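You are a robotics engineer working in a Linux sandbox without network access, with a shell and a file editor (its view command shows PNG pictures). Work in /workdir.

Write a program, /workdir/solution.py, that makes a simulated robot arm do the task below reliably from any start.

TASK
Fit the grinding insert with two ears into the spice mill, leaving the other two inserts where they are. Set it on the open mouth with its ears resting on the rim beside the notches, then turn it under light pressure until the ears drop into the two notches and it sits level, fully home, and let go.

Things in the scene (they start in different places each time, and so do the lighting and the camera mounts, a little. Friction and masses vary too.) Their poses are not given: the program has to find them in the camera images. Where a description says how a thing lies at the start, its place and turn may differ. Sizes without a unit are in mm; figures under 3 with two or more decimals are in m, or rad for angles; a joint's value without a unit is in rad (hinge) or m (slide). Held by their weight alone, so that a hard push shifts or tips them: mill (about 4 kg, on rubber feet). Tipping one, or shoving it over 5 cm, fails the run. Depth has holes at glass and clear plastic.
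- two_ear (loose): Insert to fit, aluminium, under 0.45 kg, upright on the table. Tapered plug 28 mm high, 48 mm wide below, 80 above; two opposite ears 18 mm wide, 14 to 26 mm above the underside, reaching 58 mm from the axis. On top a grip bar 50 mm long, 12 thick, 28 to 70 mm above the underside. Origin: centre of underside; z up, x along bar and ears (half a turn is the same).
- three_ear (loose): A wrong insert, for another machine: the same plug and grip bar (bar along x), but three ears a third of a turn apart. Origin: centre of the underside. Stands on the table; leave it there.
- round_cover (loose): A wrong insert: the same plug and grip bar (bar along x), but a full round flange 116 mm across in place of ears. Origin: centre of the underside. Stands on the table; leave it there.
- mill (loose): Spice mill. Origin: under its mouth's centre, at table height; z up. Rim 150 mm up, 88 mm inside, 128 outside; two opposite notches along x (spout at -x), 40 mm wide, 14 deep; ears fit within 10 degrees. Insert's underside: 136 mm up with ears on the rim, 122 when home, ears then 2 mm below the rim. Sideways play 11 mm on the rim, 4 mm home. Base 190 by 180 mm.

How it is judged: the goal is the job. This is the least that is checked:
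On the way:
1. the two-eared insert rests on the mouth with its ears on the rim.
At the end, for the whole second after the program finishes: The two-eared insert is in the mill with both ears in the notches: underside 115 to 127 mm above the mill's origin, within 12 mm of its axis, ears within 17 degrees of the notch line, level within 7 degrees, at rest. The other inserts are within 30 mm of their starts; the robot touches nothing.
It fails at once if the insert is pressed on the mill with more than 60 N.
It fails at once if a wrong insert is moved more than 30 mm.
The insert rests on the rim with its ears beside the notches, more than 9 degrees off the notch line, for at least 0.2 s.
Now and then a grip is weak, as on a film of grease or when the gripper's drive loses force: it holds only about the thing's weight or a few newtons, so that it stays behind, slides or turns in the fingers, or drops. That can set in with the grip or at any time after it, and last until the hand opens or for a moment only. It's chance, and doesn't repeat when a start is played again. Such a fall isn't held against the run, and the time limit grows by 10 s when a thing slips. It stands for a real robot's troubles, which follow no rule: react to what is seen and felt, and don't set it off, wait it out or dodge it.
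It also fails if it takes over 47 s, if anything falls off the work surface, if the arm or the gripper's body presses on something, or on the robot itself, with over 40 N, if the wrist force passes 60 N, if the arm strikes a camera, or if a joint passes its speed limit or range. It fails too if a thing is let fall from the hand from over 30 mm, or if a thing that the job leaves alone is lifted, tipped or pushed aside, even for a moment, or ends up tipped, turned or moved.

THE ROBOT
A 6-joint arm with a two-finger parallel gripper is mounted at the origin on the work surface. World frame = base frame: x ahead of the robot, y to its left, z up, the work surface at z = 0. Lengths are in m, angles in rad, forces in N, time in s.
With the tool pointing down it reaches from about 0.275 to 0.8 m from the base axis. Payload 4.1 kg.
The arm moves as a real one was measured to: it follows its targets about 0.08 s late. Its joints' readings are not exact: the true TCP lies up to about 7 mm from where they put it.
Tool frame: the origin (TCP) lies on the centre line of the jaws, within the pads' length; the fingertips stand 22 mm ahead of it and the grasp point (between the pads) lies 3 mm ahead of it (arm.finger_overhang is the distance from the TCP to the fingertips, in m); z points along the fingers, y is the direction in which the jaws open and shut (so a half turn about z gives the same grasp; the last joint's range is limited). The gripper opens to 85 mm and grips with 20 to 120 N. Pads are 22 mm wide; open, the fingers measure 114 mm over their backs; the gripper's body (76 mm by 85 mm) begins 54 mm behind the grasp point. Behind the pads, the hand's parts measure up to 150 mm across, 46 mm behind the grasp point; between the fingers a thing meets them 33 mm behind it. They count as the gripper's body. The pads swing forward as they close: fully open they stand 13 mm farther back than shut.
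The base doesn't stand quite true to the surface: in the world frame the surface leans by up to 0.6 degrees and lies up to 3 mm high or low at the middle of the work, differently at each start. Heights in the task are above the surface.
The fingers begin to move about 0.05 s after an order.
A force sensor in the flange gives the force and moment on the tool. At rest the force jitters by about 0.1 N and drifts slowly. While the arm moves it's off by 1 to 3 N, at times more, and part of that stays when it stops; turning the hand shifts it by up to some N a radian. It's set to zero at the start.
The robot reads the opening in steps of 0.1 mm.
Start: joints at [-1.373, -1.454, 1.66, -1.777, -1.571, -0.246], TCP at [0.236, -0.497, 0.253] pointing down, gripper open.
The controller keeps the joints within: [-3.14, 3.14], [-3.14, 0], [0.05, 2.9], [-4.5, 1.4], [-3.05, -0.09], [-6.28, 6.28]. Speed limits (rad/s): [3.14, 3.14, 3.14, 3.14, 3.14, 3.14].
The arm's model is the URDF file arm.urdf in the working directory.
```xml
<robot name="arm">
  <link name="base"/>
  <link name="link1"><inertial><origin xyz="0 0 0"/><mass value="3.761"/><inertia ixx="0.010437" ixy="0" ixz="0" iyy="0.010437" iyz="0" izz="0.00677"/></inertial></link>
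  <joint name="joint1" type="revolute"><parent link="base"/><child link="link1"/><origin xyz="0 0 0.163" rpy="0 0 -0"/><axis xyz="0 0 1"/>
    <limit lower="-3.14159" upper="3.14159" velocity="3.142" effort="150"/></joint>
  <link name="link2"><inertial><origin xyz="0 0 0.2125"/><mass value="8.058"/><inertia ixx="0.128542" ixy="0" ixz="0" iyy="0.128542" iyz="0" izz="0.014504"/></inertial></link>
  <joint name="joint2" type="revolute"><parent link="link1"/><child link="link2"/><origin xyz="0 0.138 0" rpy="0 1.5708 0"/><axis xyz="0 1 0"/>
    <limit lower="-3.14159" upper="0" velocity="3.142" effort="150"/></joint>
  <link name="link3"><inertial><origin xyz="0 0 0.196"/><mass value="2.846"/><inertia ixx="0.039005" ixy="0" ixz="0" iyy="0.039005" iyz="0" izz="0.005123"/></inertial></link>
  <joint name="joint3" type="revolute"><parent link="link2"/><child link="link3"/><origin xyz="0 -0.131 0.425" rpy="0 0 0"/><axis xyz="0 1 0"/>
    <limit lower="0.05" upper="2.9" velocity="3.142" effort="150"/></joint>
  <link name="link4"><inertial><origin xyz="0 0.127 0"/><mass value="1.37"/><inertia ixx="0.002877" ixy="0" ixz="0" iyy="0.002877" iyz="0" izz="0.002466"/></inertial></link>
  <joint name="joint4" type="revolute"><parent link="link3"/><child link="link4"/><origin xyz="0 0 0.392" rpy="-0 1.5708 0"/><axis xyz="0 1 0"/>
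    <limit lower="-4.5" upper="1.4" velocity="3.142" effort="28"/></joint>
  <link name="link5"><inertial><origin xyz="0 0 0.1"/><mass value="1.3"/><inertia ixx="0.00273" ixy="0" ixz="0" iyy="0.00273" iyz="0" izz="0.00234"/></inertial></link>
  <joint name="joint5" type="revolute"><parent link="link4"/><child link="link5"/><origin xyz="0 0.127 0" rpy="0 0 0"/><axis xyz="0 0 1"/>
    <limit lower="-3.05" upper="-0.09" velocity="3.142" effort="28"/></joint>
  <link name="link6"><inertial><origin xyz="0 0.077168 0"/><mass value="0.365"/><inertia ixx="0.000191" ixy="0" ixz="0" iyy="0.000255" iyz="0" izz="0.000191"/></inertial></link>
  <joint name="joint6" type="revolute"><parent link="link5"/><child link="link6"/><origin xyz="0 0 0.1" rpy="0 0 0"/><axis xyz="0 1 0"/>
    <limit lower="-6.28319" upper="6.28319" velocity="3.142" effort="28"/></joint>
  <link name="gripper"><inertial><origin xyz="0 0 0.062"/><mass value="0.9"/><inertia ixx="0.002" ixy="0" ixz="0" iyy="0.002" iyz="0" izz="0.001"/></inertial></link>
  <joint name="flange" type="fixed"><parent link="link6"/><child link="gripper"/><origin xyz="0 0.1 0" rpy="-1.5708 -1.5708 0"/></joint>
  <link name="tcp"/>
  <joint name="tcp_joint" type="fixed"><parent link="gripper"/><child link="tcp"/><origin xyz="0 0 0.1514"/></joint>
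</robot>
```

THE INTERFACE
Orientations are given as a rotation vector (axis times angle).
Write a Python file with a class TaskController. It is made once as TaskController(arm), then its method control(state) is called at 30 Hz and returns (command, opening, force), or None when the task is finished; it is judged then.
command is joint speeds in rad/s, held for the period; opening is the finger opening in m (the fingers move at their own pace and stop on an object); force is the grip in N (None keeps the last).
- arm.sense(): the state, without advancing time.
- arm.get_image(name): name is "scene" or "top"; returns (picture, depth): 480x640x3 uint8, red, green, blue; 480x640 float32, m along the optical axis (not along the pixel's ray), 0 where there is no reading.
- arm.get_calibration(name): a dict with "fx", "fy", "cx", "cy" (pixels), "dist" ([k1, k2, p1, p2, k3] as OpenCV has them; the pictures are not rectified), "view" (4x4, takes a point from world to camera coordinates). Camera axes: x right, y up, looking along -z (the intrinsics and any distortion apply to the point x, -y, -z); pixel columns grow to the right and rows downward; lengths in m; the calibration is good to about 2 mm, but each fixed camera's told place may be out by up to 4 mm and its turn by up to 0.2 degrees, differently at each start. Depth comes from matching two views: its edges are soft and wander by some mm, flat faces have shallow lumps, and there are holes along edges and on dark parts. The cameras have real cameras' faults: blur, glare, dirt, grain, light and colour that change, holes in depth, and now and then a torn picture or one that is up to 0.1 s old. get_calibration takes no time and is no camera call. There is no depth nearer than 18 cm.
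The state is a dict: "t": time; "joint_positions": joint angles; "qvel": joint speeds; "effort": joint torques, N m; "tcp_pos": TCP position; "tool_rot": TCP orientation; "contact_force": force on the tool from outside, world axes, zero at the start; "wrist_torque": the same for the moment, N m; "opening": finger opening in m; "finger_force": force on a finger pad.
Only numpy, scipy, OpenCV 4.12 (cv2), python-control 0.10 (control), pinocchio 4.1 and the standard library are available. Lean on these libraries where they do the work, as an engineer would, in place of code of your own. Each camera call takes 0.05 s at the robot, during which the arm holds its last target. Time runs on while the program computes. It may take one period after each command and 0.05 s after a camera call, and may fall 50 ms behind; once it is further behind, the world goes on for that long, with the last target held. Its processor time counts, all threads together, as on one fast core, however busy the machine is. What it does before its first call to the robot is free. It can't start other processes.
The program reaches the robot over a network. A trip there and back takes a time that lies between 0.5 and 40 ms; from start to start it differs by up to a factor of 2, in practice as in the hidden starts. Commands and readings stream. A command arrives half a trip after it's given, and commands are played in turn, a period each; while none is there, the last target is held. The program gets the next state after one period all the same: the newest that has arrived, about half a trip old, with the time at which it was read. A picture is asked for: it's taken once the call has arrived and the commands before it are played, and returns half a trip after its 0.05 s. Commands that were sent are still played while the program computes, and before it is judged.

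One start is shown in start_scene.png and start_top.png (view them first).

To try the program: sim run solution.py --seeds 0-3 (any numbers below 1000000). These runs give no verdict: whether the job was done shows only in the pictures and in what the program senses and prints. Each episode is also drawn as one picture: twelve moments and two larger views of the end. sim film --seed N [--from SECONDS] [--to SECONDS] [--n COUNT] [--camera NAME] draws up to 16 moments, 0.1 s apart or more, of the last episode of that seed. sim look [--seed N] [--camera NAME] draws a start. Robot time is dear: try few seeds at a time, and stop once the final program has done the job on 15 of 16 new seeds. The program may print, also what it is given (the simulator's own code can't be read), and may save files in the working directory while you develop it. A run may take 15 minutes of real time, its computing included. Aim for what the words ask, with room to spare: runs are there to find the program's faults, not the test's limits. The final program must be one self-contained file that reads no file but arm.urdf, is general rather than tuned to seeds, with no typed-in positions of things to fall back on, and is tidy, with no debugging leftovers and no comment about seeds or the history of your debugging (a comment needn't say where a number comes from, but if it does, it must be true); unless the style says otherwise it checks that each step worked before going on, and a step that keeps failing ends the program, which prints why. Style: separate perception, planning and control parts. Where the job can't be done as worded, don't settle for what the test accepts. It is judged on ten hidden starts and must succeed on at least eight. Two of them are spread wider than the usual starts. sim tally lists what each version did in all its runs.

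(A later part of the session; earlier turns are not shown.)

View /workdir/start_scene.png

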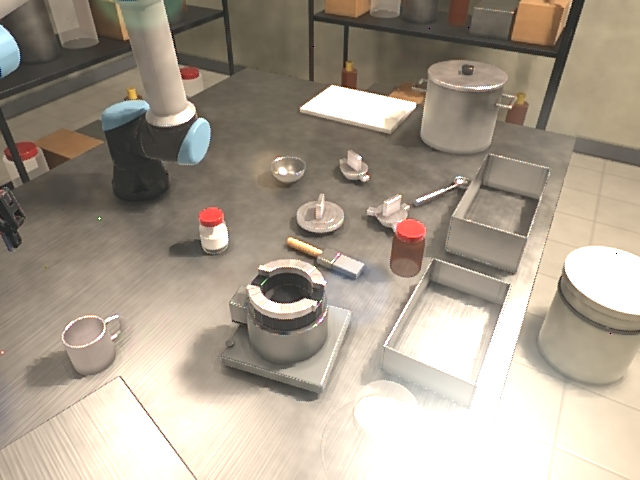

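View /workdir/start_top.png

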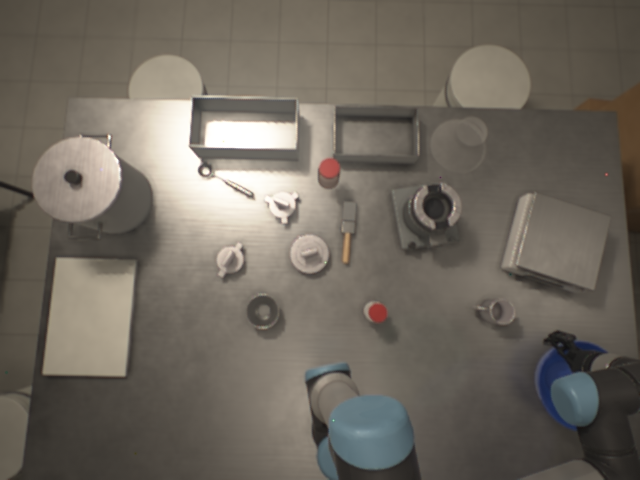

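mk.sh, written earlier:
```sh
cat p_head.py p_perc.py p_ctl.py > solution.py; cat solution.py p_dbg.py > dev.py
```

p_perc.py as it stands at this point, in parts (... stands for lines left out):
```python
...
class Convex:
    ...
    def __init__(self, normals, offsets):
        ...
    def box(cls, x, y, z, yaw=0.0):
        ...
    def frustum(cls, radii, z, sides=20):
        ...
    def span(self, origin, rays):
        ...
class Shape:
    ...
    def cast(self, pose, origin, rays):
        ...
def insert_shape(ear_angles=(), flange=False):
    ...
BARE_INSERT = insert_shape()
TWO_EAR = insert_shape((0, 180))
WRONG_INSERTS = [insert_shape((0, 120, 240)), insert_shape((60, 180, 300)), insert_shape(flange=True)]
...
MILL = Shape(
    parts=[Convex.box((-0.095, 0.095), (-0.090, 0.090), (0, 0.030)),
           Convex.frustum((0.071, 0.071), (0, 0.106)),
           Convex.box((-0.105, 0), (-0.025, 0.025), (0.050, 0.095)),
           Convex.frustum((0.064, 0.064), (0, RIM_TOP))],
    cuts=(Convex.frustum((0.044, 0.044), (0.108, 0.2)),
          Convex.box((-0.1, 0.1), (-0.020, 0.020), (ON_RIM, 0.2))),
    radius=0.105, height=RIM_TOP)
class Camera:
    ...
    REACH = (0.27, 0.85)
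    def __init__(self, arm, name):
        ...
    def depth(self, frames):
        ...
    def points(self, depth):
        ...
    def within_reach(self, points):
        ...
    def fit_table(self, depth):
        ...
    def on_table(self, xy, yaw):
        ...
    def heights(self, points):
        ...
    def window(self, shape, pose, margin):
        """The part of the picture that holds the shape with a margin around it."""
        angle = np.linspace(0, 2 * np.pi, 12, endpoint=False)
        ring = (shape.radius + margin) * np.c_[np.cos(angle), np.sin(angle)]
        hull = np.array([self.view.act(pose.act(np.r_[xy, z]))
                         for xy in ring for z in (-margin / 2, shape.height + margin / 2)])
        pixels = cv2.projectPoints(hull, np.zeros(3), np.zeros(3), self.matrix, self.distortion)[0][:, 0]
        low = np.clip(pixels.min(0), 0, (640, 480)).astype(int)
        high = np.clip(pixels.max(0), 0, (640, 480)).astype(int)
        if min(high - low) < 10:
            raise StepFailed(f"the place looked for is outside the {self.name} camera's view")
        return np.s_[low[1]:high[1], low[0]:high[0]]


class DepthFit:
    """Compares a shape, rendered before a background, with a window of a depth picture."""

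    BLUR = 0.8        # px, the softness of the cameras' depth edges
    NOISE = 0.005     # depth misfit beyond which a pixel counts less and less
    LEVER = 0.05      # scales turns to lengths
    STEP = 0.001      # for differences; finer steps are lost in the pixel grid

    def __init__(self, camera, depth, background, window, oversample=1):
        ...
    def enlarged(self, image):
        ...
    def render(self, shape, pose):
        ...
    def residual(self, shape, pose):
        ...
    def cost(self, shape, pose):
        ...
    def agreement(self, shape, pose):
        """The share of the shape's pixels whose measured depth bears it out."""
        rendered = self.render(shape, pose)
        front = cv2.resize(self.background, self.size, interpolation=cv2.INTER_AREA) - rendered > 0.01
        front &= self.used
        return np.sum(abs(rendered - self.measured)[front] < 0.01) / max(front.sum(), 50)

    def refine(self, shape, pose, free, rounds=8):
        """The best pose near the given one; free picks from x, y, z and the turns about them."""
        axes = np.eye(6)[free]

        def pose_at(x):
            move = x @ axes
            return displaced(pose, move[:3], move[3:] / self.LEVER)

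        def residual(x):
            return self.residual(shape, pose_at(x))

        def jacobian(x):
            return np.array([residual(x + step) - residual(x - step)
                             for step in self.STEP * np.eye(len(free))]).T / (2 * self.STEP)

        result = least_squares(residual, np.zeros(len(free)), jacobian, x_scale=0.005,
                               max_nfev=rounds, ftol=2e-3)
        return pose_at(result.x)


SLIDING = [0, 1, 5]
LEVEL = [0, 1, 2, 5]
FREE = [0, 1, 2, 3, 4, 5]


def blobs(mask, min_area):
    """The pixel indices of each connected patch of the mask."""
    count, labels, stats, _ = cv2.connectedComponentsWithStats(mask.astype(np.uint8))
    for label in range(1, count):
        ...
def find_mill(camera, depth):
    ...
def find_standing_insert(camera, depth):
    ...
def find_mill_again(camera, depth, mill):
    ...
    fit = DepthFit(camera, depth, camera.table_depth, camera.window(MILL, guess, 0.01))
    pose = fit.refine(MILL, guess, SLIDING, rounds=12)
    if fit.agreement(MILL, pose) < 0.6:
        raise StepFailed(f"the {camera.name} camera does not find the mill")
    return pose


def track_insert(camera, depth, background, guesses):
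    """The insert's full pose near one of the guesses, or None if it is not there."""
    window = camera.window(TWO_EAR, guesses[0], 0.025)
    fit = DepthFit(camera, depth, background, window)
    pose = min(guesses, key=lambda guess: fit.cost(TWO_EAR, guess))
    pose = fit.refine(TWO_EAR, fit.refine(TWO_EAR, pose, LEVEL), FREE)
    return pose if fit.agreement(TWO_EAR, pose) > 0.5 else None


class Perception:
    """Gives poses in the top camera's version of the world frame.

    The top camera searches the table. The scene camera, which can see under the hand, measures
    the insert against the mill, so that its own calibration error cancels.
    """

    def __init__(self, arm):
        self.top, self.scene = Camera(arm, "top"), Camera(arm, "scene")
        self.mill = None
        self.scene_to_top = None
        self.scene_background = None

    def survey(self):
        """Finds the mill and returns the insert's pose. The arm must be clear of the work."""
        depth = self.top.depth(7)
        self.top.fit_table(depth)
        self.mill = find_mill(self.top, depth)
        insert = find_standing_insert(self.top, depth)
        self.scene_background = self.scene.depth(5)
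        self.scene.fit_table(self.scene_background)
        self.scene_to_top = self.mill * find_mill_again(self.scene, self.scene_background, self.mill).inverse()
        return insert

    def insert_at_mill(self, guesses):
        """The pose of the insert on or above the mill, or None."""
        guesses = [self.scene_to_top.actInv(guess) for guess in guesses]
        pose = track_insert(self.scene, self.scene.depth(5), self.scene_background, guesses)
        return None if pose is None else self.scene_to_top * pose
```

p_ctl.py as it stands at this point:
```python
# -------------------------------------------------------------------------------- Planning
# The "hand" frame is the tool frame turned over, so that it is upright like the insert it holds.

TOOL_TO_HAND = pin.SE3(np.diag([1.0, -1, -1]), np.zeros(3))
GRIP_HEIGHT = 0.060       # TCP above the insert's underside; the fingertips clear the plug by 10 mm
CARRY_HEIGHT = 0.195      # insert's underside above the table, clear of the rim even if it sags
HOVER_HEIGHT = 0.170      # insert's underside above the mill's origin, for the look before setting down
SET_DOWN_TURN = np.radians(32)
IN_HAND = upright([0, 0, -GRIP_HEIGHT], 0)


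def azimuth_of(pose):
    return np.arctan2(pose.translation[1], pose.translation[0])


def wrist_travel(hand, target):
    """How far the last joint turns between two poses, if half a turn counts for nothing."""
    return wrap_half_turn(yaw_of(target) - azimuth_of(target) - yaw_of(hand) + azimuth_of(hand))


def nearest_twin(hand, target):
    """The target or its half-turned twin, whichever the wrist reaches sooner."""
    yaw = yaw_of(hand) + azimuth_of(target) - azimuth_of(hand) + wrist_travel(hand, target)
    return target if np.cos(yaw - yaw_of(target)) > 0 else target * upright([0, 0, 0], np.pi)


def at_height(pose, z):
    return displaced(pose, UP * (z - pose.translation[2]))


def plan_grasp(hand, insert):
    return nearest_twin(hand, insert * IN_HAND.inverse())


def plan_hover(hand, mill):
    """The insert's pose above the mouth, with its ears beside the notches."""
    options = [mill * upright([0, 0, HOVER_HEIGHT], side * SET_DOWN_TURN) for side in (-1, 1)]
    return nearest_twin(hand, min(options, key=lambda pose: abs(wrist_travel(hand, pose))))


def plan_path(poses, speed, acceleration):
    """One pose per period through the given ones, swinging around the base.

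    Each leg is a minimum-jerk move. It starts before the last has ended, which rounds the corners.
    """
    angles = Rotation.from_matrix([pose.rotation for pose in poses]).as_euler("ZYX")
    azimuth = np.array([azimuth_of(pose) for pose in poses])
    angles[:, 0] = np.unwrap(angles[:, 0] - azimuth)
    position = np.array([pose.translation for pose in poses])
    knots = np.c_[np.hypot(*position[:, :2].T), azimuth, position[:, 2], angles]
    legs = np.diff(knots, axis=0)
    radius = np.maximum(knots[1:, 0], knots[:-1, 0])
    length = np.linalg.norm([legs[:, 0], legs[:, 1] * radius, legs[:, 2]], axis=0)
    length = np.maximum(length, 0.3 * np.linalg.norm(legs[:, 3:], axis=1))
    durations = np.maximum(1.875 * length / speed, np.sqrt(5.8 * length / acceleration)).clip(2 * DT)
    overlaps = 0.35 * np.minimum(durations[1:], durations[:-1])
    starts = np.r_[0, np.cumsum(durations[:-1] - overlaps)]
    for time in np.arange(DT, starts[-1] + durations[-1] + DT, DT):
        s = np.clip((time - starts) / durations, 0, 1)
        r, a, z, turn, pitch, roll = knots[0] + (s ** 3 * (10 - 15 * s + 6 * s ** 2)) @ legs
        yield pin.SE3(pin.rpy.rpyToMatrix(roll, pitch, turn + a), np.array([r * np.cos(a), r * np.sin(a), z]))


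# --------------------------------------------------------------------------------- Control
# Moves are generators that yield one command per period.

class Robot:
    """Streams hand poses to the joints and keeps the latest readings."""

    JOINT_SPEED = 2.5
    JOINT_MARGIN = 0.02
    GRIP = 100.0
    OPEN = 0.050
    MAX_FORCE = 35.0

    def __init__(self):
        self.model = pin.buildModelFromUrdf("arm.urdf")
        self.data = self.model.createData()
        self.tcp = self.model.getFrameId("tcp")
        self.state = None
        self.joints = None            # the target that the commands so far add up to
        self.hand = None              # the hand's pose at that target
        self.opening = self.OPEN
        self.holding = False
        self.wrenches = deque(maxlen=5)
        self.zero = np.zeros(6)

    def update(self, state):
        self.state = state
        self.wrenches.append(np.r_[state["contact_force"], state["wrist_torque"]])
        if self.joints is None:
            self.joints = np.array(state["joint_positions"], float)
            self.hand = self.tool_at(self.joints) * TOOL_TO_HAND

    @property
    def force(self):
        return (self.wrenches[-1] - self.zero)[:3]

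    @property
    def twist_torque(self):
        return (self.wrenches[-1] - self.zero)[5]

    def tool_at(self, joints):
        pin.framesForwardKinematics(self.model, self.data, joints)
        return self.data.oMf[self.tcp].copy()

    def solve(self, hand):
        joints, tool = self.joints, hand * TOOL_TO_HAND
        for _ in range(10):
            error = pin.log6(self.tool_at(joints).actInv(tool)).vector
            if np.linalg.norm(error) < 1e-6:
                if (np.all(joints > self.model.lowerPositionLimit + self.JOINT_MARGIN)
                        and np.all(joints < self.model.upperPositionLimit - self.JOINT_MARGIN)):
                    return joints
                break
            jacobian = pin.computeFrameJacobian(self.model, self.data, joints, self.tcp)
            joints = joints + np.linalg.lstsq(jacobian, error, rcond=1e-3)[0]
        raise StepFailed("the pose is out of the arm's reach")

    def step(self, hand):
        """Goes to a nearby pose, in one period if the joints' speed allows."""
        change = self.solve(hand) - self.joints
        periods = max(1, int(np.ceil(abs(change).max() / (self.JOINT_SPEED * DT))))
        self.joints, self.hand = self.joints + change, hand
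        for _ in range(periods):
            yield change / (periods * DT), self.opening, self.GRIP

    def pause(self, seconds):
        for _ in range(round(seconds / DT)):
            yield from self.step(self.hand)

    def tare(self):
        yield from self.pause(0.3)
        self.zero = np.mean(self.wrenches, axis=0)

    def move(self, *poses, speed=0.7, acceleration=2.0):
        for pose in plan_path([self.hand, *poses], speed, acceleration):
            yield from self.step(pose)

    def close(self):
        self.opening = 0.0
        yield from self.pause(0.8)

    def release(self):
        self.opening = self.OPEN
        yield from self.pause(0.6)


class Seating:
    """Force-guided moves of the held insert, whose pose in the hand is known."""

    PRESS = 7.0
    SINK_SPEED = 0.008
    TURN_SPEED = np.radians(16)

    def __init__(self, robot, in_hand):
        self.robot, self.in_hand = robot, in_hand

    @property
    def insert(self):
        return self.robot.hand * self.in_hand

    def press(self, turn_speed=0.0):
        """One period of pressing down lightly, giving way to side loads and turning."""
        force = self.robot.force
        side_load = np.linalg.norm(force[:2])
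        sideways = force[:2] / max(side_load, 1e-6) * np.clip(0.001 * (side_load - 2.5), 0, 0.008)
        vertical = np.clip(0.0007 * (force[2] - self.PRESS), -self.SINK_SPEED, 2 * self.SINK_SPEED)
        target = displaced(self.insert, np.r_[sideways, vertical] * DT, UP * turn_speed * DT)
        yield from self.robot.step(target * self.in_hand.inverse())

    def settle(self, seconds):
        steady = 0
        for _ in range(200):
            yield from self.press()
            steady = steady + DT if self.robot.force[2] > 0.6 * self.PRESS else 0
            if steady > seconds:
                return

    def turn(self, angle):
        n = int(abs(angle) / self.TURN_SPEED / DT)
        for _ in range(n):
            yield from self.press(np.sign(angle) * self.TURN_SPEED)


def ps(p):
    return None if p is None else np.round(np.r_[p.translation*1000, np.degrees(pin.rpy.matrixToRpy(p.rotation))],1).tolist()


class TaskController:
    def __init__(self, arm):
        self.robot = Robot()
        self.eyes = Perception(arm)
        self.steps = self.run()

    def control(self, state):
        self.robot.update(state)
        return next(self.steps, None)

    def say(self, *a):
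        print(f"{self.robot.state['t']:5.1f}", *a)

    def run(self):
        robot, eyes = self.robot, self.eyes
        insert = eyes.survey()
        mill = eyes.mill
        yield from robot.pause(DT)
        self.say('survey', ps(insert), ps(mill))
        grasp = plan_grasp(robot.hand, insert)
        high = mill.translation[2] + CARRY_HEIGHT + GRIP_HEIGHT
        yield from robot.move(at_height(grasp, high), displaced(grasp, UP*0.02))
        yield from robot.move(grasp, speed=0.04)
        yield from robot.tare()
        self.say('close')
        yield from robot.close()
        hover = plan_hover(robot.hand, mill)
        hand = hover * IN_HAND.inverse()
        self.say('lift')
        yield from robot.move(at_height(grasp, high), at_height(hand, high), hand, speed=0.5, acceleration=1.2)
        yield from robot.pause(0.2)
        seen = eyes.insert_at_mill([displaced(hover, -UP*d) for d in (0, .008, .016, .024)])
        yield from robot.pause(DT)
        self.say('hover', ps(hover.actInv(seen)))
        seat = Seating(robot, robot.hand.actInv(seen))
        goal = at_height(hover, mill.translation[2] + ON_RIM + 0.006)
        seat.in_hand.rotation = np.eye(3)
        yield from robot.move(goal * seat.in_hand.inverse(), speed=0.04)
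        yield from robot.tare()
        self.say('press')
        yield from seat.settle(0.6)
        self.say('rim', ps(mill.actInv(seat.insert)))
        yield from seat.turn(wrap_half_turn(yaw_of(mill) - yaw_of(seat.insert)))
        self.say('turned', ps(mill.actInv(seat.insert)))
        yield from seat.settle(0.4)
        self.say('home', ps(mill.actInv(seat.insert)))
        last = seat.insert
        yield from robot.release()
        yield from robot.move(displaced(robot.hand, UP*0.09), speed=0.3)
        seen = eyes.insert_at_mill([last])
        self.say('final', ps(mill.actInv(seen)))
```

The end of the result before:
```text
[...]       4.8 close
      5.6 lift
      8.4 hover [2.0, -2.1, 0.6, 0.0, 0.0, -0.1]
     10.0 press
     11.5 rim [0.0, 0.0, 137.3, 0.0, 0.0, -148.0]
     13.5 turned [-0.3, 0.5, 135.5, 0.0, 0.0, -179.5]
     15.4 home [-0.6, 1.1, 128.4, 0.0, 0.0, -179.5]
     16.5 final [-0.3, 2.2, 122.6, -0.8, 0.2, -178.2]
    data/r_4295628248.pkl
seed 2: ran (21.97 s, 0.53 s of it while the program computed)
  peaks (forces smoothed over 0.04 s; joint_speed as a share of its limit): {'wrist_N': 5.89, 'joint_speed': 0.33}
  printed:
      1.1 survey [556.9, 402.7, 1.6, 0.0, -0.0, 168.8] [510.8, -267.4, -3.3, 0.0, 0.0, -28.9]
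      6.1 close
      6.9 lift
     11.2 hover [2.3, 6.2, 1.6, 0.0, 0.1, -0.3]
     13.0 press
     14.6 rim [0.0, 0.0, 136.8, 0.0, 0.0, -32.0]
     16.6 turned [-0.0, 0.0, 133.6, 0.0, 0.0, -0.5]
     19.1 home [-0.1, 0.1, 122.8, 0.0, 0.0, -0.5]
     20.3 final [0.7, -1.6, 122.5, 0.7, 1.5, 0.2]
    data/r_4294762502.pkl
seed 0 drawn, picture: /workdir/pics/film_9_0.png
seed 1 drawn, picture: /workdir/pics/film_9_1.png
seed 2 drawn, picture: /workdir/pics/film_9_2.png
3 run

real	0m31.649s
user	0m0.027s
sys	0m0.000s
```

```bash
cd /workdir; cat > pl.py <<'E'
import sys,pickle,numpy as np
import matplotlib; matplotlib.use('Agg'); import matplotlib.pyplot as plt
fs=sys.argv[1:]
fig,ax=plt.subplots(5,len(fs),figsize=(8*len(fs),16),squeeze=False,sharex='col')
for j,f in enumerate(fs):
    L=pickle.load(open(f,'rb'))['log']; g=lambda k:np.array([l[k] for l in L]); t=g('t')
    ax[0,j].plot(t,g('contact_force')); ax[0,j].plot(t,g('zero')[:,2],'k:'); ax[1,j].plot(t,g('wrist_torque'))
    ax[2,j].plot(t,g('tcp_pos')[:,2]*1e3,t,g('cmd')[:,2]*1e3); ax[3,j].plot(t,(g('tcp_pos')-g('cmd'))*1e3); ax[3,j].set_ylim(-2,2)
    ax[4,j].plot(t,g('opening')*1e3,t,g('finger_force')); ax[0,j].set_title(f)
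for a in ax.ravel(): a.grid()
plt.tight_layout(); plt.savefig('v.png',dpi=75)
E
python3 pl.py data/r_4297022897.pkl data/r_4295628248.pkl data/r_4294762502.pkl
```

View /workdir/v.png

View /workdir/pics/film_9_0.png

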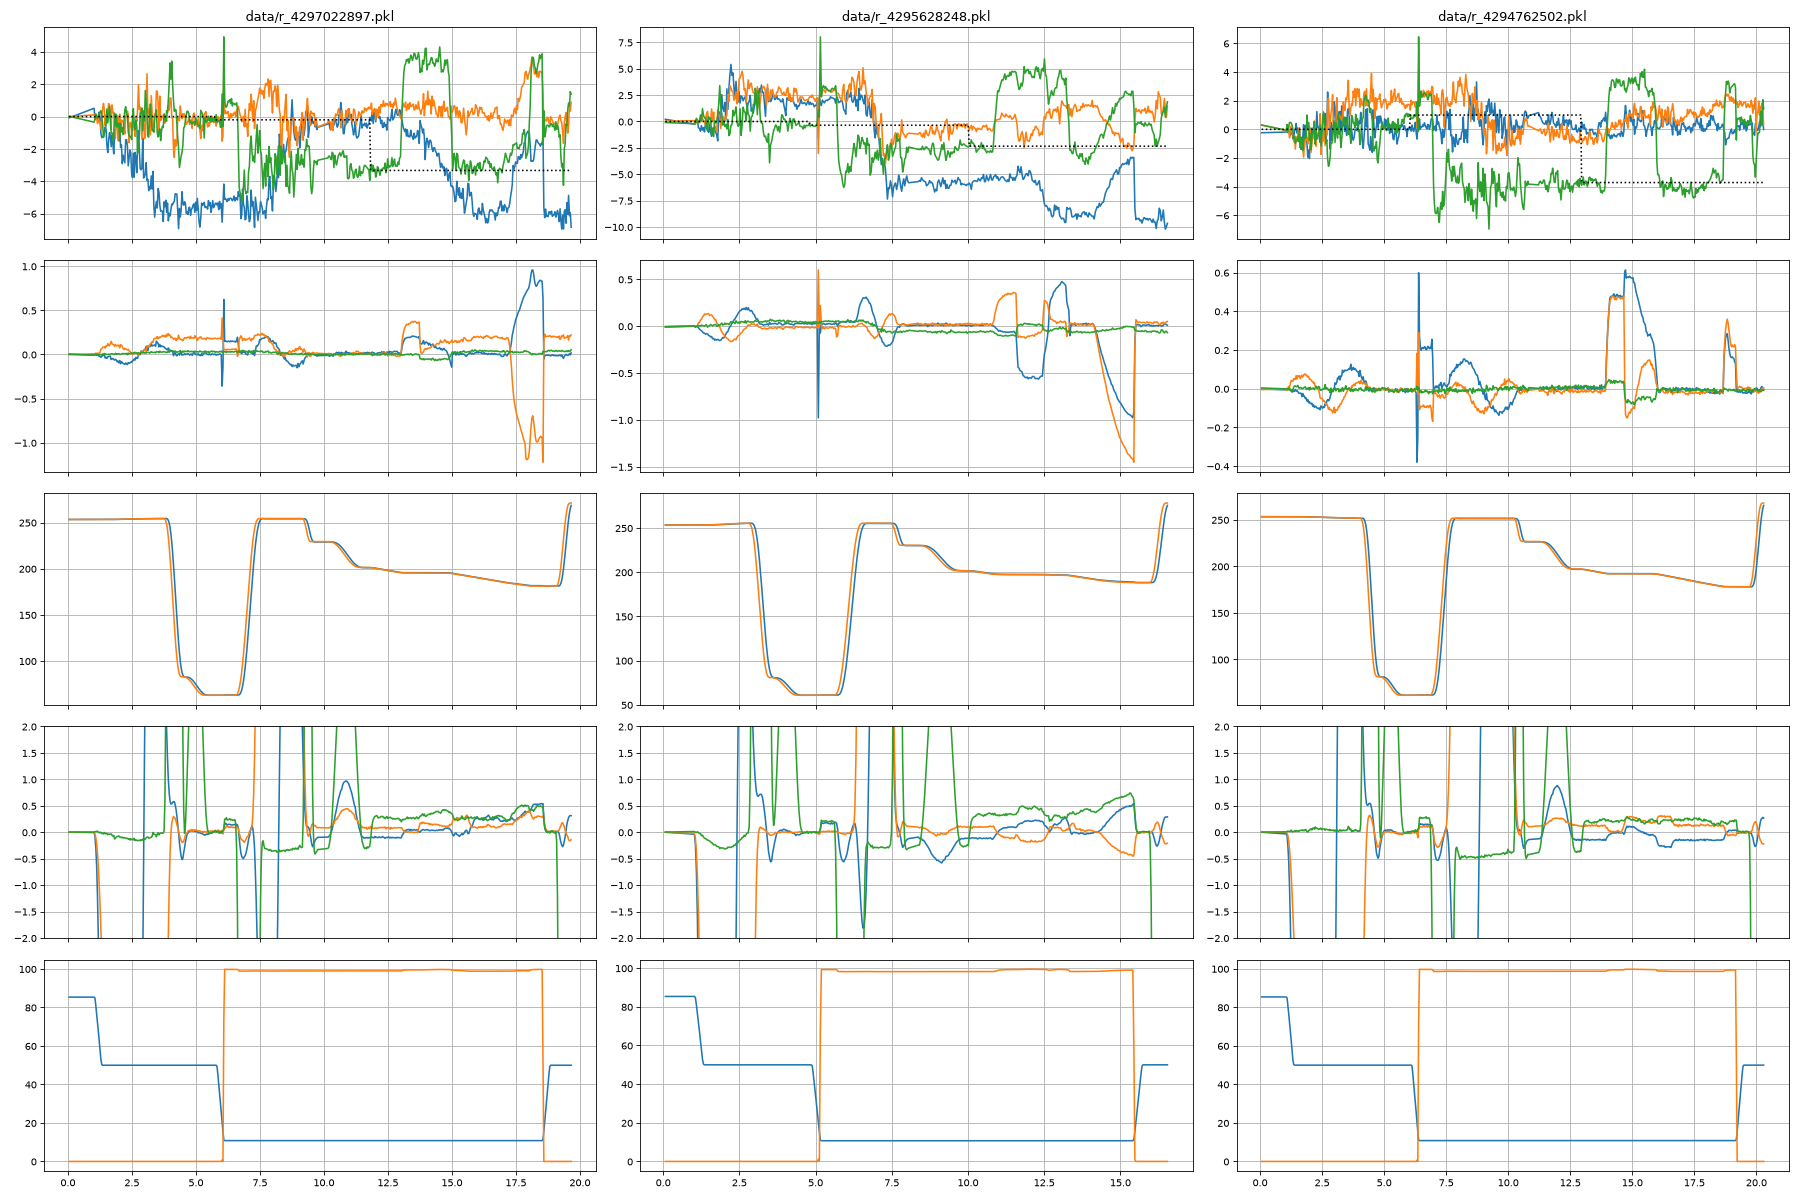

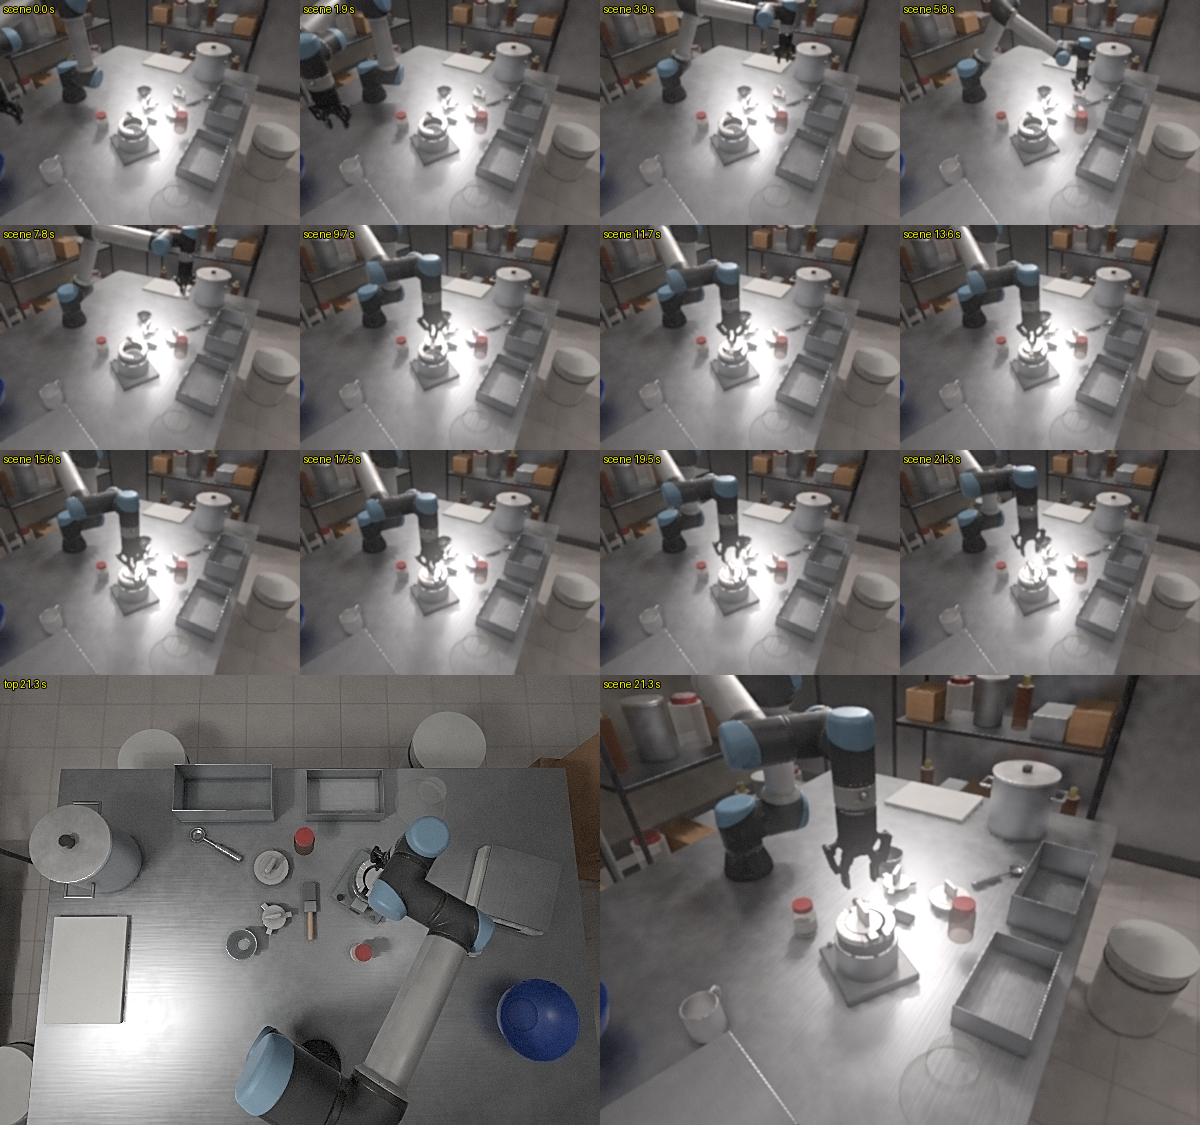

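```bash
cd /workdir; python3 - <<'E'
s=open('p_perc.py').read()
s=s[:s.index('def track_insert')]
s+='''def track_insert(camera, depth, background, guesses):
    """The insert's full pose near one of the guesses, or None if it is not there."""
    fit = DepthFit(camera, depth, background, camera.window(TWO_EAR, guesses[0], 0.025))
    pose = min(guesses, key=lambda guess: fit.cost(TWO_EAR, guess))
    pose = fit.refine(TWO_EAR, fit.refine(TWO_EAR, pose, FREE), FREE)
    return pose if fit.agreement(TWO_EAR, pose) > 0.5 else None


def find_moved_insert(camera, depth, background):
    """The insert's full pose, however it lies, where something stands out from the background."""
    points = camera.points(depth)
    new = (background - depth > 0.010) & camera.within_reach(points) & (camera.heights(points) < 0.23)
    new = cv2.morphologyEx(new.astype(np.uint8), cv2.MORPH_OPEN, np.ones((3, 3)))
    attitudes = [(turn, 0, 0) for turn in range(0, 180, 15)]
    attitudes += [(lean, tilt, spin) for tilt in (25, 60, 125)
                  for lean in range(0, 360, 45) for spin in range(0, 180, 30)]
    rotations = Rotation.from_euler("ZYZ", attitudes, degrees=True).as_matrix()
    found = []
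    for blob in sorted(blobs(new, 200), key=lambda blob: -len(blob[0]))[:2]:
        centre = points[blob].mean(0)
        window = camera.window(TWO_EAR, upright(centre - UP * 0.035, 0), 0.015)
        fit = DepthFit(camera, depth, background, window)
        guesses = [fit.centred(TWO_EAR, pin.SE3(r, centre - r @ UP * 0.025), centre) for r in rotations]
        guesses.sort(key=lambda pose: fit.cost(TWO_EAR, pose))
        pose = min((fit.refine(TWO_EAR, guess, FREE) for guess in guesses[:5]),
                   key=lambda pose: fit.cost(TWO_EAR, pose))
        pose = fit.refine(TWO_EAR, pose, FREE)
        if fit.cost(TWO_EAR, pose) < min(fit.cost(shape, pose) for shape in WRONG_INSERTS):
            found.append((fit.agreement(TWO_EAR, pose), pose))
    agreement, pose = max(found, key=lambda item: item[0], default=(0, None))
    if agreement < 0.75:
        raise StepFailed("the two-eared insert is not found again")
    return pose


class Perception:
    """Gives poses in the top camera's version of the world frame.

    The top camera searches the table. The scene camera, which can see under the hand, measures
    the insert against the mill, so that its own calibration error cancels.
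    """

    def __init__(self, arm):
        self.top, self.scene = Camera(arm, "top"), Camera(arm, "scene")
        self.mill = None
        self.scene_to_top = None
        self.top_background = None
        self.scene_background = None

    def survey(self):
        """Finds the mill and returns the insert's pose. The arm must be clear of the work."""
        depth = self.top.depth(7)
        self.top.fit_table(depth)
        self.mill = find_mill(self.top, depth)
        insert = find_standing_insert(self.top, depth)
        self.top_background = self.top.without(depth, TWO_EAR, insert)
        depth = self.scene.depth(5)
        self.scene.fit_table(depth)
        self.scene_to_top = self.mill * find_mill_again(self.scene, depth, self.mill).inverse()
        self.scene_background = depth
        return insert

    def insert_anywhere(self):
        """The pose of the insert, wherever it has got to. The arm must be clear of the work."""
        return find_moved_insert(self.top, self.top.depth(7), self.top_background)

    def insert_at_mill(self, expected):
        """The pose of the insert on or above the mill, or None. It may have slid or swung in the fingers."""
        grip = upright([0, 0, BAR_TOP - 0.015], 0)
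        guesses = [self.scene_to_top.actInv(expected) * grip
                   * pin.SE3(pin.rpy.rpyToMatrix(0.0, swing, 0.0), UP * slide) * grip.inverse()
                   for slide in (0, 0.008, 0.016, -0.008, -0.016, -0.024) for swing in (0.0, -0.2, 0.2)]
        pose = track_insert(self.scene, self.scene.depth(5), self.scene_background, guesses)
        return None if pose is None else self.scene_to_top * pose


'''
s=s.replace('LEVEL = [0, 1, 2, 5]\n','')
s=s.replace('''        return np.s_[low[1]:high[1], low[0]:high[0]]
''','''        return np.s_[low[1]:high[1], low[0]:high[0]]

    def without(self, depth, shape, pose):
        """The depth picture with the bare table in place of a shape standing on it, and of holes."""
        window = self.window(shape, pose, 0.012)
        rays = self.rays[window]
        hit = np.isfinite(shape.cast(pose, self.origin, rays.reshape(-1, 3).T)).reshape(rays.shape[:2])
        blank = np.isnan(depth)
        blank[window] |= cv2.dilate(hit.astype(np.uint8), np.ones((5, 5))) > 0
        return np.where(blank, self.table_depth, depth)
''')
s=s.replace('''    def refine(self''','''    def centred(self, shape, pose, centre):
        """The pose shifted so that the middle of the shape's visible surface lies at the centre."""
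        depth = shape.cast(pose, self.origin, self.rays)
        hit = np.isfinite(depth)
        return displaced(pose, centre - self.origin - (self.rays[:, hit] * depth[hit]).mean(1))

    def refine(self''')
open('p_perc.py','w').write(s)

s=open('p_ctl.py').read()
s=s.replace('''CARRY_HEIGHT = 0.195      # insert's underside above the table, clear of the rim even if it sags
HOVER_HEIGHT = 0.170      # insert's underside above the mill's origin, for the look before setting down
''','''CARRY_HEIGHT = 0.180      # insert's underside above the table, clear of the rim even if it sags
MAX_GRASP_TILT = np.radians(35)
''').replace('[0, 0, HOVER_HEIGHT]','[0, 0, CARRY_HEIGHT]')
s=s.replace('''def plan_grasp(hand, insert):
    return nearest_twin(hand, insert * IN_HAND.inverse())
''','''def levelled(pose):
    """The pose with a tilt that is within the measuring error taken out."""
    return upright(pose.translation, yaw_of(pose)) if tilt_of(pose) < np.radians(2.5) else pose


def is_home(insert, mill):
    pose = mill.actInv(insert)
    return (abs(pose.translation[2] - HOME) < 0.004 and np.linalg.norm(pose.translation[:2]) < 0.009
            and abs(wrap_half_turn(yaw_of(pose))) < np.radians(14) and tilt_of(pose) < np.radians(4.5))


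def is_on_rim(insert, mill):
    pose = mill.actInv(insert)
    return (abs(pose.translation[2] - ON_RIM) < 0.005 and np.linalg.norm(pose.translation[:2]) < 0.014
            and abs(wrap_half_turn(yaw_of(pose))) > np.radians(15) and tilt_of(pose) < np.radians(7))


def plan_grasp(hand, insert):
    if tilt_of(insert) > MAX_GRASP_TILT:
        raise StepFailed("the insert lies on its side, where the hand cannot take it by the bar")
    return nearest_twin(hand, levelled(insert) * IN_HAND.inverse())
''')
s=s[:s.index('class Robot:')]
s+='''class Robot:
    """Streams hand poses to the joints and keeps the latest readings."""

    JOINT_SPEED = 2.5
    JOINT_MARGIN = 0.02
    GRIP = 100.0
    OPEN = 0.050
    SENSOR_TO_PLUG = 0.19

    def __init__(self):
        self.model = pin.buildModelFromUrdf("arm.urdf")
        self.data = self.model.createData()
        self.tcp = self.model.getFrameId("tcp")
        self.state = None
        self.joints = None            # the target that the commands so far add up to
        self.hand = None              # the hand's pose at that target
        self.speeds = np.zeros(6)
        self.opening = self.OPEN
        self.gripping = False
        self.wrenches = deque(maxlen=5)
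        self.zero = np.zeros(6)

    def update(self, state):
        self.state = state
        self.wrenches.append(np.r_[state["contact_force"], state["wrist_torque"]])
        if self.joints is None:
            self.joints = np.array(state["joint_positions"], float)
            self.hand = self.tool_at(self.joints) * TOOL_TO_HAND

    @property
    def wrench(self):
        return self.wrenches[-1] - self.zero

    @property
    def side_load(self):
        """The horizontal force on the plug, from the moments, which drift less than the forces."""
        return np.array([-self.wrench[4], self.wrench[3]]) / self.SENSOR_TO_PLUG

    @property
    def bar_between_fingers(self):
        return abs(self.state["opening"] - BAR_THICKNESS) < 0.005

    def tool_at(self, joints):
        pin.framesForwardKinematics(self.model, self.data, joints)
        return self.data.oMf[self.tcp].copy()

    def solve(self, hand):
        joints, tool = self.joints, hand * TOOL_TO_HAND
        for _ in range(10):
            error = pin.log6(self.tool_at(joints).actInv(tool)).vector
            if np.linalg.norm(error) < 1e-6:
                if (np.all(joints > self.model.lowerPositionLimit + self.JOINT_MARGIN)
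                        and np.all(joints < self.model.upperPositionLimit - self.JOINT_MARGIN)):
                    return joints
                break
            jacobian = pin.computeFrameJacobian(self.model, self.data, joints, self.tcp)
            joints = joints + np.linalg.lstsq(jacobian, error, rcond=1e-3)[0]
        raise StepFailed("the pose is out of the arm's reach")

    def drive(self, speeds):
        self.speeds = speeds
        self.joints = self.joints + speeds * DT
        self.hand = self.tool_at(self.joints) * TOOL_TO_HAND
        yield speeds, self.opening, self.GRIP

    def step(self, hand):
        """Goes to a nearby pose, in one period if the joints' speed allows."""
        change = self.solve(hand) - self.joints
        periods = max(1, int(np.ceil(abs(change).max() / (self.JOINT_SPEED * DT))))
        for _ in range(periods):
            yield from self.drive(change / (periods * DT))
        if self.gripping and not self.bar_between_fingers:
            self.gripping = False
            for speeds in np.linspace(self.speeds, 0, 8)[1:]:
                yield from self.drive(speeds)
            raise StepFailed("the insert slipped out of the fingers")

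    def pause(self, seconds):
        for _ in range(round(seconds / DT)):
            yield from self.step(self.hand)

    def tare(self):
        yield from self.pause(0.3)
        self.zero = np.mean(self.wrenches, axis=0)

    def move(self, *poses, speed=0.7, acceleration=2.0):
        for pose in plan_path([self.hand, *poses], speed, acceleration):
            yield from self.step(pose)

    def approach(self, pose, speed):
        """A slow move that ends early if something resists; returns whether it arrived."""
        start, resting = self.hand, np.mean(self.wrenches, axis=0)[:3]
        travel = pin.log6(start.actInv(pose))
        length = max(np.linalg.norm(travel.linear), 0.1 * np.linalg.norm(travel.angular))
        for share in np.linspace(0, 1, int(length / (speed * DT)) + 2)[1:]:
            yield from self.step(start * pin.exp6(travel * share))
            push = self.wrenches[-1][:3] - resting
            if push[2] > 7 or np.linalg.norm(push) > 15:
                return False
        return True

    def grip(self):
        self.opening = 0.0
        yield from self.pause(0.6)
        if not self.bar_between_fingers:
            raise StepFailed("the fingers did not close on the bar")
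        if self.state["finger_force"] < 0.5 * self.GRIP:
            raise StepFailed("the grip is weak")
        self.gripping = True

    def release(self):
        self.gripping, self.opening = False, self.OPEN
        yield from self.pause(0.45)


class Seating:
    """Force-guided moves of the held insert, whose pose in the hand is known."""

    PRESS = 7.0
    PRESS_GAIN = 0.0008       # m/s per N
    SIDE_GAIN = 0.0015        # m/s per N
    SIDE_DEADBAND = 3.0
    MAX_FORCE = 30.0
    MAX_TWIST = 0.7           # N m
    TURN_SPEED = np.radians(16)
    NOTCH_SEARCH = np.radians(14)

    def __init__(self, robot, insert):
        self.robot = robot
        self.in_hand = robot.hand.actInv(insert)

    @property
    def insert(self):
        return self.robot.hand * self.in_hand

    @property
    def height(self):
        return self.insert.translation[2]

    def approach(self, insert, speed):
        return (yield from self.robot.approach(insert * self.in_hand.inverse(), speed))

    def press(self, turn_speed=0.0):
        """One period of pressing down lightly, giving way to side loads, and turning."""
        wrench, side = self.robot.wrench, self.robot.side_load
        if np.linalg.norm(wrench[:3]) > self.MAX_FORCE or abs(wrench[5]) > self.MAX_TWIST:
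            raise StepFailed("the insert jams on the mill")
        load = max(np.linalg.norm(side), self.SIDE_DEADBAND)
        sideways = side / load * min(self.SIDE_GAIN * (load - self.SIDE_DEADBAND), 0.008)
        vertical = np.clip(self.PRESS_GAIN * (wrench[2] - self.PRESS), -0.008, 0.015)
        target = displaced(self.insert, np.r_[sideways, vertical] * DT, UP * turn_speed * DT)
        yield from self.robot.step(target * self.in_hand.inverse())

    def press_until_borne(self, travel):
        """Presses until the insert is borne and has stopped sinking."""
        floor = self.height - travel
        recent = deque(maxlen=round(0.5 / DT))
        for _ in range(round(9 / DT)):
            yield from self.press()
            recent.append((self.height, self.robot.wrench[2]))
            heights, forces = np.array(recent).T
            if len(recent) == recent.maxlen and forces.min() > 0.5 * self.PRESS and np.ptp(heights) < 0.0006:
                return
            if self.height < floor:
                break
        raise StepFailed("the insert does not come to rest on the mill")

    def turn(self, angle, until_height=-np.inf):
        periods = int(abs(angle) / (self.TURN_SPEED * DT)) + 1
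        for _ in range(periods):
            if self.height < until_height:
                return
            yield from self.press(angle / (periods * DT))

    def turn_home(self, notch_yaw):
        """Turns the ears from the rim to the notches and follows them down, searching if they stay up."""
        rim = self.height
        angle = wrap_half_turn(notch_yaw - yaw_of(self.insert))
        yield from self.turn(angle)
        for sweep in (1, -2):
            yield from self.press_until_borne(travel=0.040)
            if rim - self.height > 0.75 * (ON_RIM - HOME):
                return
            yield from self.turn(sweep * np.sign(angle) * self.NOTCH_SEARCH, until_height=self.height - 0.003)
        yield from self.press_until_borne(travel=0.040)
        if rim - self.height < 0.75 * (ON_RIM - HOME):
            raise StepFailed("the ears did not drop into the notches")


# ------------------------------------------------------------------------------------ Task

class TaskController:
    ATTEMPTS = 4
    LOOKS = 3

    def __init__(self, arm):
        self.robot = Robot()
        self.eyes = Perception(arm)
        self.parked = None
        self.has_rested_on_rim = False
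        self.steps = self.run()

    def control(self, state):
        self.robot.update(state)
        return next(self.steps, None)

    def report(self, text, insert=None):
        if insert is not None:
            pose = self.eyes.mill.actInv(insert)
            x, y, z = pose.translation * 1000
            text += (f": {x:.1f}, {y:.1f}, {z:.1f} mm from the mill's origin, "
                     f"turned {np.degrees(wrap_half_turn(yaw_of(pose))):.1f} deg, "
                     f"tilted {np.degrees(tilt_of(pose)):.1f} deg")
        print(f"{self.robot.state['t']:5.1f} s  {text}")

    def run(self):
        self.parked = self.robot.hand
        try:
            yield from self.fit_insert()
        except StepFailed as failure:
            self.report(f"Giving up: {failure}")

    def fit_insert(self):
        insert = yield from self.look(self.eyes.survey)
        for _ in range(self.ATTEMPTS):
            try:
                if not self.robot.gripping:
                    yield from self.pick(insert)
                seating = yield from self.carry()
                yield from self.set_on_rim(seating)
                yield from seating.turn_home(yaw_of(self.eyes.mill))
                self.report("Ears dropped", seating.insert)
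                insert = yield from self.let_go(seating.insert)
            except StepFailed as failure:
                self.report(f"Step failed: {failure}")
                if self.robot.gripping:
                    continue
                insert = None
            if insert is None or not is_home(insert, self.eyes.mill):
                yield from self.park()
                insert = yield from self.look(self.eyes.insert_anywhere)
            if self.has_rested_on_rim and is_home(insert, self.eyes.mill):
                self.report("Done, the insert is home", insert)
                return
        raise StepFailed(f"the insert is not home after {self.ATTEMPTS} attempts")

    def look(self, search):
        for _ in range(self.LOOKS):
            try:
                insert = search()
            except StepFailed as failure:
                reason = failure
                yield from self.robot.pause(0.2)
            else:
                yield from self.robot.pause(DT)
                self.report("Insert found", insert)
                return insert
        raise reason

    def raised(self, hand):
        """The hand's pose at the height for travelling, or where it is if that is higher."""
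        travel = self.eyes.mill.translation[2] + CARRY_HEIGHT + GRIP_HEIGHT
        return at_height(hand, max(travel, hand.translation[2]))

    def park(self):
        """Takes the empty hand out of the top camera's way, high enough to pass an insert on the rim."""
        robot = self.robot
        yield from robot.release()
        clear = displaced(self.raised(robot.hand), UP * 0.03)
        parked = nearest_twin(robot.hand, self.parked)
        yield from robot.move(clear)
        yield from robot.move(at_height(parked, clear.translation[2]), speed=0.9)
        yield from robot.pause(0.15)

    def pick(self, insert):
        robot = self.robot
        grasp = plan_grasp(robot.hand, insert)
        ready = grasp * upright([0, 0, 0.045], 0)
        yield from robot.move(displaced(self.raised(ready), UP * 0.015), ready)
        yield from robot.pause(0.15)
        if not (yield from robot.approach(grasp, speed=0.03)):
            raise StepFailed("the fingers met something on the way down to the bar")
        yield from robot.pause(0.1)
        yield from robot.grip()

    def carry(self):
        """Brings the insert above the mouth and measures how it hangs in the hand."""
        robot = self.robot
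        hover = plan_hover(robot.hand, self.eyes.mill)
        yield from robot.move(self.raised(robot.hand), hover * IN_HAND.inverse(), speed=0.5, acceleration=1.2)
        yield from robot.pause(0.2)
        seen = self.eyes.insert_at_mill(hover)
        yield from robot.pause(DT)
        self.report("Above the mouth" if seen else "Above the mouth, but not seen; going by touch", seen)
        seating = Seating(robot, levelled(seen or hover))
        near = self.eyes.mill.translation[2] + ON_RIM + (0.005 if seen else 0.015)
        yield from seating.approach(displaced(hover, UP * (near + 0.020 - hover.translation[2])), speed=0.03)
        return seating

    def set_on_rim(self, seating):
        robot, mill = self.robot, self.eyes.mill
        yield from robot.tare()
        yield from seating.approach(displaced(seating.insert, -UP * 0.020), speed=0.02)
        yield from seating.press_until_borne(travel=0.055)
        seen = self.eyes.insert_at_mill(seating.insert)
        yield from robot.pause(DT)
        insert = seen or seating.insert
        self.report("Set down", insert)
        if not is_on_rim(insert, mill):
            raise StepFailed("the ears are not resting on the rim")
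        seating.in_hand = robot.hand.actInv(insert)
        self.has_rested_on_rim = True

    def let_go(self, expected):
        """Opens and lifts the hand; returns the insert's pose as the scene camera then sees it, or None."""
        yield from self.robot.release()
        yield from self.robot.move(self.robot.hand * upright([0, 0, 0.090], 0), speed=0.3)
        yield from self.robot.pause(0.15)
        return self.eyes.insert_at_mill(expected)
'''
open('p_ctl.py','w').write(s)
E
sh mk.sh; time sim run dev.py --seeds 3-10
```

```text
seed 3: ran (19.45 s, 0.44 s of it while the program computed)
  peaks (forces smoothed over 0.04 s; joint_speed as a share of its limit): {'wrist_N': 5.11, 'joint_speed': 0.37}
  printed:
      1.0 s  Insert found: 45.4, 415.3, 0.3 mm from the mill's origin, turned 56.4 deg, tilted 0.0 deg
      9.0 s  Above the mouth: 1.7, 0.1, 181.3 mm from the mill's origin, turned 31.9 deg, tilted 2.6 deg
     12.5 s  Set down: 0.1, -0.3, 136.9 mm from the mill's origin, turned 31.6 deg, tilted 1.1 deg
     16.6 s  Ears dropped: 0.1, -0.3, 123.1 mm from the mill's origin, turned -0.0 deg, tilted 1.1 deg
     17.8 s  Done, the insert is home: -0.0, 1.5, 122.5 mm from the mill's origin, turned -0.2 deg, tilted 0.6 deg
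    data/r_4450957162.pkl
seed 4: ran (19.89 s, 0.67 s of it while the program computed)
  peaks (forces smoothed over 0.04 s; joint_speed as a share of its limit): {'wrist_N': 4.91, 'joint_speed': 0.39}
  printed:
      1.1 s  Insert found: -228.5, 352.5, -0.8 mm from the mill's origin, turned 42.0 deg, tilted 0.0 deg
      8.9 s  Above the mouth: -1.1, 0.9, 178.8 mm from the mill's origin, turned 32.3 deg, tilted 1.3 deg
     12.7 s  Set down: -0.3, 0.3, 136.0 mm from the mill's origin, turned 32.6 deg, tilted 1.4 deg
     17.0 s  Ears dropped: -0.3, 0.3, 122.0 mm from the mill's origin, turned 0.0 deg, tilted 1.4 deg
     18.2 s  Done, the insert is home: -0.5, -0.4, 121.5 mm from the mill's origin, turned 1.3 deg, tilted 1.2 deg
    data/r_4453408544.pkl
seed 5: ran (20.57 s, 0.4 s of it while the program computed)
  peaks (forces smoothed over 0.04 s; joint_speed as a share of its limit): {'wrist_N': 5.77, 'joint_speed': 0.38}
  printed:
      1.0 s  Insert found: -164.5, 438.6, 4.3 mm from the mill's origin, turned 19.1 deg, tilted 0.0 deg
      9.5 s  Above the mouth: -0.2, 0.8, 180.7 mm from the mill's origin, turned -29.0 deg, tilted 1.2 deg
     13.0 s  Set down: -1.0, -0.7, 137.7 mm from the mill's origin, turned -29.8 deg, tilted 3.2 deg
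     17.7 s  Ears dropped: -1.1, -0.7, 123.6 mm from the mill's origin, turned 0.0 deg, tilted 3.2 deg
     18.9 s  Done, the insert is home: 0.1, 1.8, 122.4 mm from the mill's origin, turned -3.3 deg, tilted 1.5 deg
    data/r_4452159138.pkl
seed 6: ran (20.47 s, 0.41 s of it while the program computed)
  peaks (forces smoothed over 0.04 s; joint_speed as a share of its limit): {'wrist_N': 5.01, 'joint_speed': 0.38}
  printed:
      1.0 s  Insert found: -59.2, 467.4, -0.7 mm from the mill's origin, turned -25.4 deg, tilted 0.0 deg
      9.6 s  Above the mouth: 2.8, -1.2, 182.2 mm from the mill's origin, turned -28.7 deg, tilted 2.4 deg
     13.2 s  Set down: -0.9, -0.3, 136.7 mm from the mill's origin, turned -31.8 deg, tilted 3.0 deg
     17.6 s  Ears dropped: -1.0, -0.3, 122.7 mm from the mill's origin, turned 0.0 deg, tilted 3.0 deg
     18.8 s  Done, the insert is home: 1.1, 0.6, 121.7 mm from the mill's origin, turned -1.6 deg, tilted 0.2 deg
    data/r_4455711514.pkl
seed 7: ran (19.37 s, 0.39 s of it while the program computed)
  peaks (forces smoothed over 0.04 s; joint_speed as a share of its limit): {'wrist_N': 5.96, 'joint_speed': 0.33}
  printed:
      1.0 s  Insert found: 148.3, 280.9, 3.2 mm from the mill's origin, turned 15.6 deg, tilted 0.0 deg
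      8.7 s  Above the mouth: 2.0, -1.7, 182.1 mm from the mill's origin, turned -30.2 deg, tilted 2.1 deg
     12.2 s  Set down: 0.1, 2.1, 137.5 mm from the mill's origin, turned -34.9 deg, tilted 2.5 deg
     16.5 s  Ears dropped: -0.2, 2.4, 123.2 mm from the mill's origin, turned 0.0 deg, tilted 2.5 deg
     17.7 s  Done, the insert is home: 1.0, 2.2, 122.5 mm from the mill's origin, turned 1.0 deg, tilted 0.8 deg
    data/r_4479150784.pkl
seed 8: ran (21.06 s, 0.42 s of it while the program computed)
  peaks (forces smoothed over 0.04 s; joint_speed as a share of its limit): {'wrist_N': 6.3, 'joint_speed': 0.37}
  printed:
      1.0 s  Insert found: 210.6, 405.7, -0.4 mm from the mill's origin, turned -81.4 deg, tilted 0.0 deg
     10.0 s  Above the mouth: -0.7, -0.7, 180.6 mm from the mill's origin, turned 31.3 deg, tilted 2.1 deg
     13.8 s  Set down: 1.0, -0.2, 136.6 mm from the mill's origin, turned 32.5 deg, tilted 1.8 deg
     18.2 s  Ears dropped: 1.0, -0.2, 122.6 mm from the mill's origin, turned -0.0 deg, tilted 1.8 deg
     19.4 s  Done, the insert is home: 0.9, 1.0, 121.3 mm from the mill's origin, turned 1.7 deg, tilted 1.2 deg
    data/r_4482112732.pkl
seed 9: ran (28.32 s, 0.74 s of it while the program computed)
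  peaks (forces smoothed over 0.04 s; joint_speed as a share of its limit): {'wrist_N': 15.85, 'joint_speed': 0.39}
  printed:
      1.1 s  Insert found: -23.8, 354.6, -0.4 mm from the mill's origin, turned 35.1 deg, tilted 0.0 deg
      8.7 s  Above the mouth: 0.3, -3.0, 178.4 mm from the mill's origin, turned 32.5 deg, tilted 0.6 deg
     12.4 s  Set down: 0.8, 0.2, 136.8 mm from the mill's origin, turned 31.5 deg, tilted 0.8 deg
     16.3 s  Step failed: the insert jams on the mill
     18.0 s  Above the mouth: 0.8, 4.2, 173.6 mm from the mill's origin, turned -29.9 deg, tilted 0.5 deg
     21.1 s  Set down: 1.1, 0.1, 138.3 mm from the mill's origin, turned -33.4 deg, tilted 0.7 deg
     25.4 s  Ears dropped: 0.9, 0.7, 124.6 mm from the mill's origin, turned -0.0 deg, tilted 0.7 deg
     26.6 s  Done, the insert is home: 2.9, -2.0, 122.2 mm from the mill's origin, turned -1.5 deg, tilted 1.2 deg
    data/r_4492834499.pkl
seed 10: ran (20.54 s, 0.57 s of it while the program computed)
  peaks (forces smoothed over 0.04 s; joint_speed as a share of its limit): {'wrist_N': 4.52, 'joint_speed': 0.4}
  printed:
      1.1 s  Insert found: -305.1, 473.7, 4.1 mm from the mill's origin, turned -62.3 deg, tilted 0.0 deg
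      9.9 s  Above the mouth: 1.0, 0.0, 177.8 mm from the mill's origin, turned 34.4 deg, tilted 1.5 deg
     13.5 s  Set down: -1.1, 1.0, 136.9 mm from the mill's origin, turned 30.5 deg, tilted 0.8 deg
     17.7 s  Ears dropped: -1.2, 1.0, 122.9 mm from the mill's origin, turned 0.0 deg, tilted 0.8 deg
     18.9 s  Done, the insert is home: -1.5, 1.4, 121.8 mm from the mill's origin, turned 0.8 deg, tilted 0.7 deg
    data/r_4485943757.pkl
seed 3 drawn, picture: /workdir/pics/film_17_3.png
seed 4 drawn, picture: /workdir/pics/film_17_4.png
seed 5 drawn, picture: /workdir/pics/film_17_5.png
seed 6 drawn, picture: /workdir/pics/film_17_6.png
seed 7 drawn, picture: /workdir/pics/film_17_7.png
seed 8 drawn, picture: /workdir/pics/film_17_8.png
seed 9 drawn, picture: /workdir/pics/film_17_9.png
seed 10 drawn, picture: /workdir/pics/film_17_10.png
8 run

real	1m20.955s
user	0m0.027s
sys	0m0.003s
```

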